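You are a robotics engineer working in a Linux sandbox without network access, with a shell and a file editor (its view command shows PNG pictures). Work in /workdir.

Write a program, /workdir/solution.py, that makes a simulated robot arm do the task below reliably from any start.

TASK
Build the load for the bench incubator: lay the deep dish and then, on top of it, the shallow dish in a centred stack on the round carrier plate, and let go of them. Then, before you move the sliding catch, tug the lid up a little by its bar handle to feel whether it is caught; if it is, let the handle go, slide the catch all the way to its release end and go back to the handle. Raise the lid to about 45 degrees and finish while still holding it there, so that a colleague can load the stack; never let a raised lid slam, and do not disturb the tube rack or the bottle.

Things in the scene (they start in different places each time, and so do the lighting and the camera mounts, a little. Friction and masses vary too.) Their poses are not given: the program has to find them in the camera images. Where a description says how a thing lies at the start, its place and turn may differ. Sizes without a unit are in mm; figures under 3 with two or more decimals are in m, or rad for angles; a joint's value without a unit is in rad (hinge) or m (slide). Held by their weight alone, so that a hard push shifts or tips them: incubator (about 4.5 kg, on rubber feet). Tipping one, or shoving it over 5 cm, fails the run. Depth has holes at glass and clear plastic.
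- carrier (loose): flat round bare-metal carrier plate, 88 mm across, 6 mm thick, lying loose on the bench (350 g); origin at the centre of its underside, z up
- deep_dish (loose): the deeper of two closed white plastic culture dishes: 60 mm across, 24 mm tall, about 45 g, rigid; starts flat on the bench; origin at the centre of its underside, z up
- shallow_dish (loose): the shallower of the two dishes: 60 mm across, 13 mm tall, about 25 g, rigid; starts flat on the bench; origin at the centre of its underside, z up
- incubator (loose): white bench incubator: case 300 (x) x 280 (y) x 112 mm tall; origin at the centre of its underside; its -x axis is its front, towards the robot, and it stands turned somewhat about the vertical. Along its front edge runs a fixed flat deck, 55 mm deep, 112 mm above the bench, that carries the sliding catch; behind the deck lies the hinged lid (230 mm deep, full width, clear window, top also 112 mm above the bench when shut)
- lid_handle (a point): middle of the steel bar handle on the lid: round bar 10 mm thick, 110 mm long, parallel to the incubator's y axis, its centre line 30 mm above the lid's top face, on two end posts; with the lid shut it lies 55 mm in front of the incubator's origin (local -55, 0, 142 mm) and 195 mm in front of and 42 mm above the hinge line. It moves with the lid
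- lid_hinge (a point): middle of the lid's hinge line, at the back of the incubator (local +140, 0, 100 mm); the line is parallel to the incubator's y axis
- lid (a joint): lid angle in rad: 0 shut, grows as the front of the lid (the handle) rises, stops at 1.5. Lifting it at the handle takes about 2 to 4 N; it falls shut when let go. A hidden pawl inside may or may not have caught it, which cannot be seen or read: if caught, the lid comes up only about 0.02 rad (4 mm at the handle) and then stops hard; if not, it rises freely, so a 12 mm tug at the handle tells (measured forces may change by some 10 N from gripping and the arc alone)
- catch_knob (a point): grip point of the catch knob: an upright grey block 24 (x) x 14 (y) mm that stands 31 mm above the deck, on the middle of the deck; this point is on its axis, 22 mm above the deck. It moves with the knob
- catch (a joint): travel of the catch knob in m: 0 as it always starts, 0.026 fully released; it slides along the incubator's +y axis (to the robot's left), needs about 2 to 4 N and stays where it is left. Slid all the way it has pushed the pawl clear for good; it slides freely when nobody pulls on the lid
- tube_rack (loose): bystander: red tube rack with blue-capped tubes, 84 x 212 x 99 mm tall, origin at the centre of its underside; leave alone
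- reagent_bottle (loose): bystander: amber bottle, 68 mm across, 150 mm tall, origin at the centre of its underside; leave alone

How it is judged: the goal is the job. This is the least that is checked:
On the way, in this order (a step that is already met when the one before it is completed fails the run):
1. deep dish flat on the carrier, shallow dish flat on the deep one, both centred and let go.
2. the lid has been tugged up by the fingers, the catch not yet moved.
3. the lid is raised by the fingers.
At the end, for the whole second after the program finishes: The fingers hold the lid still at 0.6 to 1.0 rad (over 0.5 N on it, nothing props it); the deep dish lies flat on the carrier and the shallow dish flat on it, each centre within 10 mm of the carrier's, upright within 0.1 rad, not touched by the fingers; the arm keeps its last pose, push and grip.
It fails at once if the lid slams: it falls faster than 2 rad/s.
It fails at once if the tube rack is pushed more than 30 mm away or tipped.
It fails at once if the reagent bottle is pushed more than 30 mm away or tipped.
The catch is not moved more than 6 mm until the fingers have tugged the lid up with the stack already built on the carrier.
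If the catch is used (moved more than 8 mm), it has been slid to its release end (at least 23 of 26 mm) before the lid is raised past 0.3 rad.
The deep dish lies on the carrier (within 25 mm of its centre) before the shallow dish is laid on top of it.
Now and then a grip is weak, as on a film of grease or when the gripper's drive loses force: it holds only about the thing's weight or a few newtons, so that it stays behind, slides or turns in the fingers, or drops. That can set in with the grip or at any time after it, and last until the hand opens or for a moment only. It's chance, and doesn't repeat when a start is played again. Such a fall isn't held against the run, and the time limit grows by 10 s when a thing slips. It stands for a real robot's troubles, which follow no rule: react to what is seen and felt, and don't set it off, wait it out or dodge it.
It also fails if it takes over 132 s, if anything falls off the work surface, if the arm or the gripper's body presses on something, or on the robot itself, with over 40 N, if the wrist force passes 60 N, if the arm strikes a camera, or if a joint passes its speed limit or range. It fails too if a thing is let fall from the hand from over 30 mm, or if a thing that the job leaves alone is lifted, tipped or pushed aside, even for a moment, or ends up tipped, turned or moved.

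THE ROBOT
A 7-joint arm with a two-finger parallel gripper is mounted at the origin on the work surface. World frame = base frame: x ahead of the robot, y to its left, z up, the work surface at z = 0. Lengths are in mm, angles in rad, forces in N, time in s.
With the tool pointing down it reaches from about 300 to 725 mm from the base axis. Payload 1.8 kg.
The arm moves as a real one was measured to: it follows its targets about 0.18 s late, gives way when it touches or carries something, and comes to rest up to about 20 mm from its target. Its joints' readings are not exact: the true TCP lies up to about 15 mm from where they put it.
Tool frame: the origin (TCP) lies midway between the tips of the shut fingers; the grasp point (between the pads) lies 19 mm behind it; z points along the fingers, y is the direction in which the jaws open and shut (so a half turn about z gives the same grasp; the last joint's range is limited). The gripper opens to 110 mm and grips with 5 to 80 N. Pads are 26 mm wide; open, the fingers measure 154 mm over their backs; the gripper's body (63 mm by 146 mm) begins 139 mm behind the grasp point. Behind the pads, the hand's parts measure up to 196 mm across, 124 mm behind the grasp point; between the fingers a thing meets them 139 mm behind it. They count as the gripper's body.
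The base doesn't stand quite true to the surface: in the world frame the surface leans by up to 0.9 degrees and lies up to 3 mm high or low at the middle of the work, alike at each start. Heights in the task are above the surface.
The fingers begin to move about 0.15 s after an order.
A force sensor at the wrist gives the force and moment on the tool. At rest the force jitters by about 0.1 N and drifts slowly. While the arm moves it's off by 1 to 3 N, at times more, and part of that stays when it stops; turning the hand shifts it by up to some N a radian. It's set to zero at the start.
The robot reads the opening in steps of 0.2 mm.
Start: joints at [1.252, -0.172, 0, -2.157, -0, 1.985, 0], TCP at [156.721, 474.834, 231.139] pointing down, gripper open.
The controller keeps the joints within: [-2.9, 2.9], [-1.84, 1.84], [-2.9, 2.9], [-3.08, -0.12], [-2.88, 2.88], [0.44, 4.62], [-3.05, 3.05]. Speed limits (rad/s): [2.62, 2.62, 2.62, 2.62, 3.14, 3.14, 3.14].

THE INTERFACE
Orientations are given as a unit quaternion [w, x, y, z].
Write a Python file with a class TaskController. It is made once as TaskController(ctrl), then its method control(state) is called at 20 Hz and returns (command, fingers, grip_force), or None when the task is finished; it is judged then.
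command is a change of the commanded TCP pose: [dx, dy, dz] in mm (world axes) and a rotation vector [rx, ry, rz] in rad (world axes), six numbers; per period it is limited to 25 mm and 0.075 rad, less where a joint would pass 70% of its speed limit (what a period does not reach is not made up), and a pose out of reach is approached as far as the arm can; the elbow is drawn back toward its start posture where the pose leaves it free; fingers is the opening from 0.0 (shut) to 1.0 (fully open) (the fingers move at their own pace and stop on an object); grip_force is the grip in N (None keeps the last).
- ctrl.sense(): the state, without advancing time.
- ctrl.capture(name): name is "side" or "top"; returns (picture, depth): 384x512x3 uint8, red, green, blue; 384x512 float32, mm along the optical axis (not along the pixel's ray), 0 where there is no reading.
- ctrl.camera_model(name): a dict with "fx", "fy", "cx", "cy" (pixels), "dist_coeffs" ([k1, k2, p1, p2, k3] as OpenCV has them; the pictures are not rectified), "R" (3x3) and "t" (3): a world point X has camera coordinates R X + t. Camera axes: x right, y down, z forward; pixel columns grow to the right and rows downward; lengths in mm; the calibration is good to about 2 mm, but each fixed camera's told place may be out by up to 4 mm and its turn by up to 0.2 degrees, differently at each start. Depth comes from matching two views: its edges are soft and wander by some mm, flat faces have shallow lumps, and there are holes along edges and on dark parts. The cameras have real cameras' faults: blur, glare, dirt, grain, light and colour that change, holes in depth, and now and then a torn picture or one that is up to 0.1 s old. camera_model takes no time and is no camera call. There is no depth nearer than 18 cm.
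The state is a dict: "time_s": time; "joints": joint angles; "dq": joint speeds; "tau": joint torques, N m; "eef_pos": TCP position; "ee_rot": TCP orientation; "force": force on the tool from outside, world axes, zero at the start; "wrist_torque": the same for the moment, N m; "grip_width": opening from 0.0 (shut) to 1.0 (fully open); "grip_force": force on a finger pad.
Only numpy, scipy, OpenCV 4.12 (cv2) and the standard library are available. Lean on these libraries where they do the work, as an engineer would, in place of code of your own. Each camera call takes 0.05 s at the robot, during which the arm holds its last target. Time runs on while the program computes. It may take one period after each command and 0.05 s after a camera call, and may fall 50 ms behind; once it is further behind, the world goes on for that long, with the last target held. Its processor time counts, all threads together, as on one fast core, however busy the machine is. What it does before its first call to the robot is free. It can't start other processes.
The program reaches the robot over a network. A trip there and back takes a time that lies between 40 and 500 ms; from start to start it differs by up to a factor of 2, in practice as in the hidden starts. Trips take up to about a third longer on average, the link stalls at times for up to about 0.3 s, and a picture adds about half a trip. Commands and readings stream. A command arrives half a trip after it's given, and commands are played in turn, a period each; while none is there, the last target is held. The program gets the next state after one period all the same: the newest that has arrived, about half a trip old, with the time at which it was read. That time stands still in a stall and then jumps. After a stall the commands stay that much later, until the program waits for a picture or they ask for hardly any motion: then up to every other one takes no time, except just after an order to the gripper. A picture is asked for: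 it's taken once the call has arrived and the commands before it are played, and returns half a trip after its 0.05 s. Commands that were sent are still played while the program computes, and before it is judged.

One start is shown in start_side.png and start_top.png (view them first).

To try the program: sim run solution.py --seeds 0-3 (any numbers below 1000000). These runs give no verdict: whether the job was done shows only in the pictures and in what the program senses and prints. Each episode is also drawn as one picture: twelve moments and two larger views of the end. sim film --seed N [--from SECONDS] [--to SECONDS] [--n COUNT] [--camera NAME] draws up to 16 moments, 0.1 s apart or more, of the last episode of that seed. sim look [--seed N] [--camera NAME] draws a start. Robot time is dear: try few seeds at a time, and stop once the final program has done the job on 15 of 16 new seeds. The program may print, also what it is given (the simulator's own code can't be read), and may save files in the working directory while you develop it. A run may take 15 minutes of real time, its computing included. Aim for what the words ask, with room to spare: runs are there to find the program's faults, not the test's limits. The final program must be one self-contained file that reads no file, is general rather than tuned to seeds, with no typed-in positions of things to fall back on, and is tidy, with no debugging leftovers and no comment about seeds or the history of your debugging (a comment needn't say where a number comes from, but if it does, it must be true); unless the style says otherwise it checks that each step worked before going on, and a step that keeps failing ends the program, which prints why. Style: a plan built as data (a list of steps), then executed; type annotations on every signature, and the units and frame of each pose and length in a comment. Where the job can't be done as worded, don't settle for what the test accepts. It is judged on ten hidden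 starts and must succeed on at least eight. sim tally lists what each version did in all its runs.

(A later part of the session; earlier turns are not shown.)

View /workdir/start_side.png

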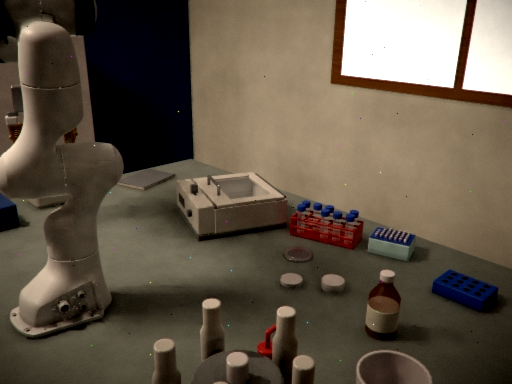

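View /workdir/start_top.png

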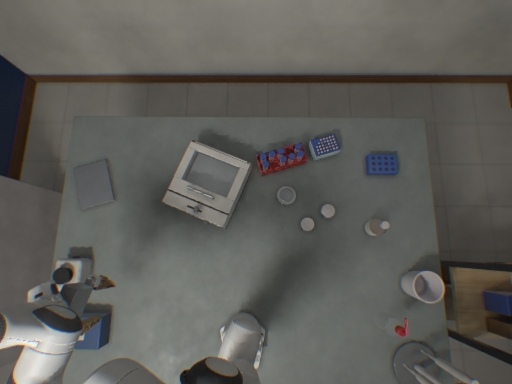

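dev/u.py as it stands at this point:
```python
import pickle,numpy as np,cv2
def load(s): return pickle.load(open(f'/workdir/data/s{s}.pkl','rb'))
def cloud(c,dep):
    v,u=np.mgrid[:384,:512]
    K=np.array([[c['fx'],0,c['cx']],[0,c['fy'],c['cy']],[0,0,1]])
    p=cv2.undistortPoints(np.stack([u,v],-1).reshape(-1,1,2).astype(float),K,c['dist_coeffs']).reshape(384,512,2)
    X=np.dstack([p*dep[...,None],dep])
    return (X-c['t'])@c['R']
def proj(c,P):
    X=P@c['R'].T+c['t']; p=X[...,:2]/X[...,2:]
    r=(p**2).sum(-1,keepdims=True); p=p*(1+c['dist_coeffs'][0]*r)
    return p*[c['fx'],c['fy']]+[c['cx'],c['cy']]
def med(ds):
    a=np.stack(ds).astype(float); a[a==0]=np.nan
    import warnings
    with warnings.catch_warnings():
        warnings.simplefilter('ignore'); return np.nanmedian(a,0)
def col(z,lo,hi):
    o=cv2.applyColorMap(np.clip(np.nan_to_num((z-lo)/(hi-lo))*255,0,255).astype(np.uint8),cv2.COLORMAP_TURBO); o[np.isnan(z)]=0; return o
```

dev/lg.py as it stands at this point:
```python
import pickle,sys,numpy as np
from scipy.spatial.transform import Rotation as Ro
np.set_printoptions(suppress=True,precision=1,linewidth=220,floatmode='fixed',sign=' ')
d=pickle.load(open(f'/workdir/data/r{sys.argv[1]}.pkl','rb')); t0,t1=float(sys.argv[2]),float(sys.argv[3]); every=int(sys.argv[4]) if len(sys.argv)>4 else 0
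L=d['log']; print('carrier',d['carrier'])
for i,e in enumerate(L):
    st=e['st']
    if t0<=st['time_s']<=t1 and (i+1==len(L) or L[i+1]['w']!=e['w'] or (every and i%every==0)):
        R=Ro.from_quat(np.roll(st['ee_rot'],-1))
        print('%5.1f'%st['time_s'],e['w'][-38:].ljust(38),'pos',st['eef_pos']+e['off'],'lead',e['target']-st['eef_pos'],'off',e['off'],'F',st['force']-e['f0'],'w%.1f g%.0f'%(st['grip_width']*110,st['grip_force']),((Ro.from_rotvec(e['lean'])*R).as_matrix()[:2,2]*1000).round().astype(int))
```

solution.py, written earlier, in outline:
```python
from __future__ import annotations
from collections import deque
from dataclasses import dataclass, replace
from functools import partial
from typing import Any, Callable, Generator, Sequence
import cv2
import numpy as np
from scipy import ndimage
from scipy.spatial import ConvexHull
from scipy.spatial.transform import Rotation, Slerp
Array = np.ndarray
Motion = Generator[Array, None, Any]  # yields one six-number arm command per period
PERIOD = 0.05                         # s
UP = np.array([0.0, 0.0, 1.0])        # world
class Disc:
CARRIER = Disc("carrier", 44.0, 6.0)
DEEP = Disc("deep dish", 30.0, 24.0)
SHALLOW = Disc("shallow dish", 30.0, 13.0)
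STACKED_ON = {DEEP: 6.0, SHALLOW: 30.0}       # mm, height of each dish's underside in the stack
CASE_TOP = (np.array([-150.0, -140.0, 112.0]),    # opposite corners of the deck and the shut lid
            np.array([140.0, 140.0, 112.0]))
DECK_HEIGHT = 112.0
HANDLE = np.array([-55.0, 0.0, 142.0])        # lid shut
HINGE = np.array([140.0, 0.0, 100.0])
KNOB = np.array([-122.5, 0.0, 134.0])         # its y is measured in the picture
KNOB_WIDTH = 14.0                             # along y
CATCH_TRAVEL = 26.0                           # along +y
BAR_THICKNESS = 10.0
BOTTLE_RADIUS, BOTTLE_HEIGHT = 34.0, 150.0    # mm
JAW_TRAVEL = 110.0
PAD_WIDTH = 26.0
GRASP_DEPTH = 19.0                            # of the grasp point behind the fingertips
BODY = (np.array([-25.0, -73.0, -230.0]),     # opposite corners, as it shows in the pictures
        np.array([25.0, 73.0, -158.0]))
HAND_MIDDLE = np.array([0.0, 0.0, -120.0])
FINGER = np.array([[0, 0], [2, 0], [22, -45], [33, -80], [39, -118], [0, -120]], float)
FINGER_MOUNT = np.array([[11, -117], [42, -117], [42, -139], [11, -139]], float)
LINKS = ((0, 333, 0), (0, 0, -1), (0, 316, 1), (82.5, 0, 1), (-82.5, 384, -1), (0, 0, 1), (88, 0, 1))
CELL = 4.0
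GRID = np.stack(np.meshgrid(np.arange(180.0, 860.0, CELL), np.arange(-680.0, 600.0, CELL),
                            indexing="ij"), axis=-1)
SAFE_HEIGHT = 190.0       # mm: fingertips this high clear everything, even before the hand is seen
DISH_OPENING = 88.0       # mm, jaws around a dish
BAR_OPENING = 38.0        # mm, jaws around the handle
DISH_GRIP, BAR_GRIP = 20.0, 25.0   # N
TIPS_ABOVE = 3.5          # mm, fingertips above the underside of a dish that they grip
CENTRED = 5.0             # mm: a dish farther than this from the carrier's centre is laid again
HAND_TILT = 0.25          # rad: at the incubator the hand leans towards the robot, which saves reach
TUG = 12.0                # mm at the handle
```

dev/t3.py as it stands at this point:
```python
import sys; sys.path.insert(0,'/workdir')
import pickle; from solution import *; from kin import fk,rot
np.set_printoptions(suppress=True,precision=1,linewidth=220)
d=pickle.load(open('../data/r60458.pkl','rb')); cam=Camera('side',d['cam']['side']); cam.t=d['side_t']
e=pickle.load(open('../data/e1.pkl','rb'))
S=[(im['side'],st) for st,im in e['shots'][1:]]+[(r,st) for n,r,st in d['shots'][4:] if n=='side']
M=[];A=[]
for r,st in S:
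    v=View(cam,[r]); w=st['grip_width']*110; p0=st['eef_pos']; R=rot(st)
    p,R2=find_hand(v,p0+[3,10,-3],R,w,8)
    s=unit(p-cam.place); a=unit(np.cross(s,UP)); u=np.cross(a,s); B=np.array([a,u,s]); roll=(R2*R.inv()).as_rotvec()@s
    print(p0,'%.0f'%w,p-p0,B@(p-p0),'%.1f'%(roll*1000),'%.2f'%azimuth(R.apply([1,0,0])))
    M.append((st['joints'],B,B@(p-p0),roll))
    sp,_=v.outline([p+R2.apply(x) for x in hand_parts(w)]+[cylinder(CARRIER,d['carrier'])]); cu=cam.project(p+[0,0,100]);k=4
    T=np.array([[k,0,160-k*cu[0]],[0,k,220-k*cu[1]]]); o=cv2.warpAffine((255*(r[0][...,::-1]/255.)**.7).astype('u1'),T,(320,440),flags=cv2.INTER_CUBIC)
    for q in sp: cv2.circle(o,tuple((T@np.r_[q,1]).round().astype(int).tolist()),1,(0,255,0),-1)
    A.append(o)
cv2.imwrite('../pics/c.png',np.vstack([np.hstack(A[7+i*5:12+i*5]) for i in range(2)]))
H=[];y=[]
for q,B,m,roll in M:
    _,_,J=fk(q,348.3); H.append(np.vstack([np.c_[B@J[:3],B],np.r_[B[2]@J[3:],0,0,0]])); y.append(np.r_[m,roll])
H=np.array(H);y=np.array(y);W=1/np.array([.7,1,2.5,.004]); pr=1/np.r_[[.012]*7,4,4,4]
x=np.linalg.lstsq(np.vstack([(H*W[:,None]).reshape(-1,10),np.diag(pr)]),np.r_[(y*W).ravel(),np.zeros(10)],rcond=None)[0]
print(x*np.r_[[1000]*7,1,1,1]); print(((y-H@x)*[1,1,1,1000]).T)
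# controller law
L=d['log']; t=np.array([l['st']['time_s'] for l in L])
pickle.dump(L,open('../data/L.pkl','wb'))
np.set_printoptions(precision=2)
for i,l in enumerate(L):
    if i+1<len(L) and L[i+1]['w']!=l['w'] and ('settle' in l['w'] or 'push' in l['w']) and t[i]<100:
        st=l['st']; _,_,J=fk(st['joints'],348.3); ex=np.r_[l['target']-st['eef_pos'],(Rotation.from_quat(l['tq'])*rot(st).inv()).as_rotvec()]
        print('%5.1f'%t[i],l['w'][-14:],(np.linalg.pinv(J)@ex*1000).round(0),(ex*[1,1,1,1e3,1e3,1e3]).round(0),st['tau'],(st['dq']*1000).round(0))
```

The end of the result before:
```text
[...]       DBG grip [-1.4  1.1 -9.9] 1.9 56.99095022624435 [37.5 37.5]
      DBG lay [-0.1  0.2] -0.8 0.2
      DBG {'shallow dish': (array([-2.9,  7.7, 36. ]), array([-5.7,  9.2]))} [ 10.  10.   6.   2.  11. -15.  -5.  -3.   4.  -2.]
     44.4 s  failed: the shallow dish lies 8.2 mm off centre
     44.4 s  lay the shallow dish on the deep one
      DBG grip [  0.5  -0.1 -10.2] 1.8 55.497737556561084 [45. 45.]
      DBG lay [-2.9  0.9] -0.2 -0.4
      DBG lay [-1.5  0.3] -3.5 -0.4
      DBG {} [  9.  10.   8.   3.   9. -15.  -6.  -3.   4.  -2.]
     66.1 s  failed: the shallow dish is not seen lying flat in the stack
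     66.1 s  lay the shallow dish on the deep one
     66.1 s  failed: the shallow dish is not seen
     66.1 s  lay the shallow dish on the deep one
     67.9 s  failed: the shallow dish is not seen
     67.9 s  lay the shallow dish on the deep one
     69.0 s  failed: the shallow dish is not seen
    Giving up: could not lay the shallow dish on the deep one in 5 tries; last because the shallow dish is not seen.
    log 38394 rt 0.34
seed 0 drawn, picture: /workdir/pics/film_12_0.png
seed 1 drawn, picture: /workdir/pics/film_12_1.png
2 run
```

View /workdir/pics/film_12_0.png

```bash
cd /workdir/dev; cat > sh.py <<'E'
import sys; sys.path.insert(0,'/workdir')
import pickle; from solution import *; from u import col
d=pickle.load(open(f'../data/r{sys.argv[1]}.pkl','rb')); A=[]; cams={n:Camera(n,d['cam'][n]) for n in('top','side')}; cams['side'].t=d['side_t']
for n,r,st in d['shots'][2:]:
    cam=cams[n]; cu=cam.project(d['carrier']+[0,0,20]); k=6 if n=='side' else 7
    T=np.array([[k,0,150-k*cu[0]],[0,k,150-k*cu[1]]]); o=cv2.warpAffine((255*(r[0][...,::-1]/255.)**.8).astype('u1'),T,(300,300),flags=cv2.INTER_CUBIC)
    sp,_=View(cam,[r]).outline([cylinder(CARRIER,d['carrier'])])
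    for q in sp: cv2.circle(o,tuple((T@np.r_[q,1]).round().astype(int).tolist()),1,(0,255,0),-1)
    cv2.putText(o,'%s %.1f'%(n,st['time_s']),(3,15),0,.5,(0,255,255)); A.append(o)
while len(A)%6: A.append(A[0]*0)
cv2.imwrite('../pics/c.png',np.vstack([np.hstack(A[i:i+6]) for i in range(0,len(A),6)]))
E
python3 sh.py 38394; python3 lg.py 38394 26 66
```

View /workdir/pics/c.png

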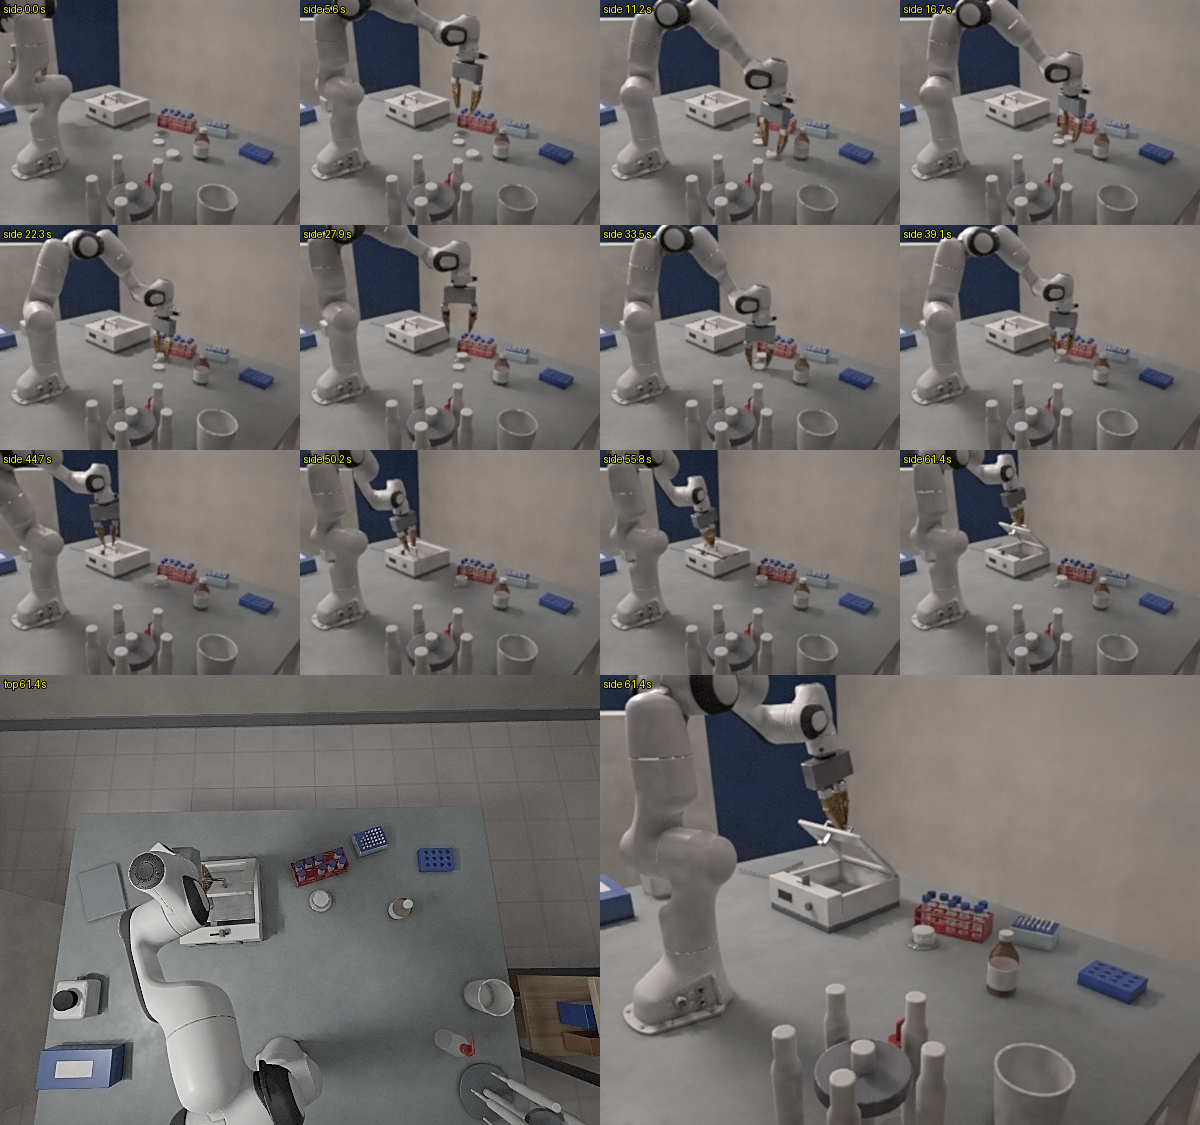

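```text
carrier [ 497.0 -145.9    0.5]
 28.1 stack/take/hover/glide                 pos [ 641.5 -233.6  164.9] lead [   3.8   -1.5 -133.7] off [-4.2 18.7 -8.8] F [ 0.1  1.1  1.8] w88.1 g0 [-9  9]
 29.0 stack/take/look_at_hand/settle         pos [ 640.2 -235.2   24.8] lead [ 3.8  0.1  6.5] off [-5.4 18.9 -8.7] F [ 0.3  0.3  1.1] w88.1 g0 [-22   7]
 32.1 stack/take/approach/creep              pos [ 636.8 -236.1    4.9] lead [ 5.7 -3.9 -9.7] off [-5.1 20.0 -8.8] F [-0.3 -0.0 -0.2] w88.1 g0 [-11  25]
 32.7 stack/take/grasp/move_jaws             pos [ 637.0 -236.1   -4.2] lead [ 5.4 -3.9 -0.6] off [-5.2 20.0 -8.8] F [-0.4 -0.2  0.1] w88.1 g0 [-11  26]
 33.3 stack/take/grasp/wait                  pos [ 637.2 -235.8   -5.5] lead [ 5.2 -4.2  0.6] off [-5.2 20.0 -8.8] F [-0.2 -0.2  0.2] w57.0 g20 [-11  27]
 33.9 stack/lay/shift/glide                  pos [ 637.2 -235.7   -5.4] lead [ 5.2 -4.3 53.5] off [-5.2 20.1 -8.8] F [-0.3 -0.3  0.3] w55.5 g20 [-10  28]
 35.3 stack/lay/hover/glide                  pos [ 569.8 -185.0   42.2] lead [-69.7  37.7  10.9] off [-5.9 18.5 -8.0] F [ 0.1 -0.8 -0.7] w55.5 g20 [-13  37]
 36.0 stack/lay/look_at_hand/settle          pos [ 499.3 -147.3   48.7] lead [-0.1 -1.6  5.0] off [-6.8 16.8 -7.4] F [-0.3 -0.1 -0.1] w55.5 g20 [-18  30]
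 40.2 stack/lay/creep                        pos [ 496.6 -145.8   25.7] lead [  2.9  -6.2 -12.1] off [-6.6 16.5 -7.3] F [-0.4  0.3  2.0] w55.7 g20 [-13  27]
 40.5 stack/lay/shift/glide                  pos [ 497.0 -145.9   25.0] lead [ 2.5 -6.0  1.6] off [-6.6 16.5 -7.3] F [-0.6  0.6  2.4] w55.7 g20 [-12  26]
 40.9 stack/lay/release/move_jaws            pos [ 498.8 -146.8   23.0] lead [ 0.7 -5.2  3.6] off [-6.6 16.5 -7.4] F [-0.5  0.4  4.1] w56.0 g21 [-7 24]
 41.5 stack/lay/release/wait                 pos [ 499.5 -147.5   22.6] lead [-0.0 -4.5  4.0] off [-6.6 16.5 -7.4] F [ 0.5 -0.5  2.2] w68.2 g1 [-5 24]
 43.4 stack/look_at_dishes/glide             pos [ 497.7 -104.2  179.4] lead [-102.7  169.7    8.5] off [-6.2 16.5 -7.1] F [ 0.3 -1.9  1.3] w79.9 g0 [-7 25]
 43.5 stack/look_at_dishes/wait              pos [477.3 -35.5 179.5] lead [-84.0 100.0   8.7] off [-7.8 15.5 -6.8] F [-1.6  1.2  0.3] w79.9 g0 [-19  13]
 46.1 stack/take/hover/glide                 pos [ 496.4 -132.6  175.6] lead [   4.4   -3.8 -112.1] off [-5.6 16.5 -7.1] F [ 0.0  0.5  0.8] w88.1 g0 [-2 32]
 47.0 stack/take/look_at_hand/settle         pos [ 495.9 -134.7   57.9] lead [ 3.8 -2.1  5.4] off [-6.7 16.1 -7.2] F [-0.1  0.2  0.5] w88.1 g0 [-19  17]
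 50.1 stack/take/approach/creep              pos [ 493.6 -138.7   37.0] lead [  4.1  -1.6 -11.9] off [-6.6 16.0 -7.2] F [ 0.3 -0.1  0.2] w88.1 g0 [-14  18]
 50.8 stack/take/grasp/move_jaws             pos [ 494.5 -138.5   28.1] lead [ 3.1 -1.8 -3.1] off [-6.7 16.0 -7.2] F [ 0.3 -0.3  0.1] w88.1 g0 [-14  18]
 51.4 stack/take/grasp/wait                  pos [ 494.5 -138.3   26.3] lead [ 3.1 -1.9 -1.3] off [-6.7 16.0 -7.2] F [ 0.4 -0.0 -0.2] w55.5 g20 [-14  18]
 51.8 stack/lay/shift/glide                  pos [ 494.5 -138.3   26.3] lead [ 3.1 -1.9 25.5] off [-6.7 16.1 -7.2] F [ 0.1 -0.1  0.1] w55.5 g20 [-14  19]
 52.1 stack/lay/hover/glide                  pos [ 494.5 -138.3   26.3] lead [ 5.8 -8.6 26.4] off [-6.7 16.1 -7.2] F [ 0.0 -0.3  0.0] w55.5 g20 [-14  19]
 52.9 stack/lay/look_at_hand/settle          pos [ 500.4 -143.1   46.3] lead [ 0.3 -3.7  6.3] off [-6.4 16.2 -7.3] F [ 0.1  0.1 -0.5] w55.5 g20 [  5  15]
 56.7 stack/lay/creep                        pos [ 494.3 -144.7   26.1] lead [ 8.3 -6.2 -8.1] off [-6.5 16.3 -7.2] F [-0.9  0.4  3.8] w55.5 g20 [-14  20]
 57.0 stack/lay/hover/glide                  pos [ 495.1 -144.9   25.5] lead [ 5.3 -2.0 27.3] off [-6.5 16.3 -7.3] F [-0.0 -0.1  1.3] w57.7 g5 [-12  19]
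 58.0 stack/lay/look_at_hand/settle          pos [ 502.6 -143.8   47.3] lead [-2.1 -3.0  5.3] off [-6.3 16.4 -7.4] F [-0.1  0.0  0.1] w58.0 g5 [  5  16]
 62.2 stack/lay/creep                        pos [ 495.5 -145.2   22.9] lead [  9.8  -7.1 -10.3] off [-6.5 16.5 -7.2] F [ 0.2 -0.3  2.1] w58.2 g5 [-10  19]
 62.5 stack/lay/shift/glide                  pos [ 497.2 -145.7   22.5] lead [ 8.1 -6.6  1.3] off [-6.5 16.5 -7.2] F [-0.2 -0.2  3.6] w58.2 g5 [-8 19]
 62.8 stack/lay/release/move_jaws            pos [ 498.7 -146.2   22.0] lead [ 6.6 -6.0  1.8] off [-6.5 16.5 -7.2] F [-0.1  0.2  5.5] w58.5 g5 [-6 18]
 63.3 stack/lay/release/wait                 pos [ 501.3 -147.2   23.6] lead [ 4.0 -5.0  0.1] off [-6.5 16.6 -7.3] F [ 0.4 -0.3  1.1] w71.7 g0 [-1 16]
 65.2 stack/look_at_dishes/glide             pos [ 501.6 -103.2  178.9] lead [-106.8  168.5    9.0] off [-6.2 16.5 -6.9] F [ 0.9 -2.0 -0.0] w79.9 g0 [-8 23]
 65.4 stack/look_at_dishes/wait              pos [474.6 -23.3 180.6] lead [-81.7  87.4   7.7] off [-8.0 15.3 -6.6] F [ 1.4 -0.1 -0.8] w79.9 g0 [-18  15]
```

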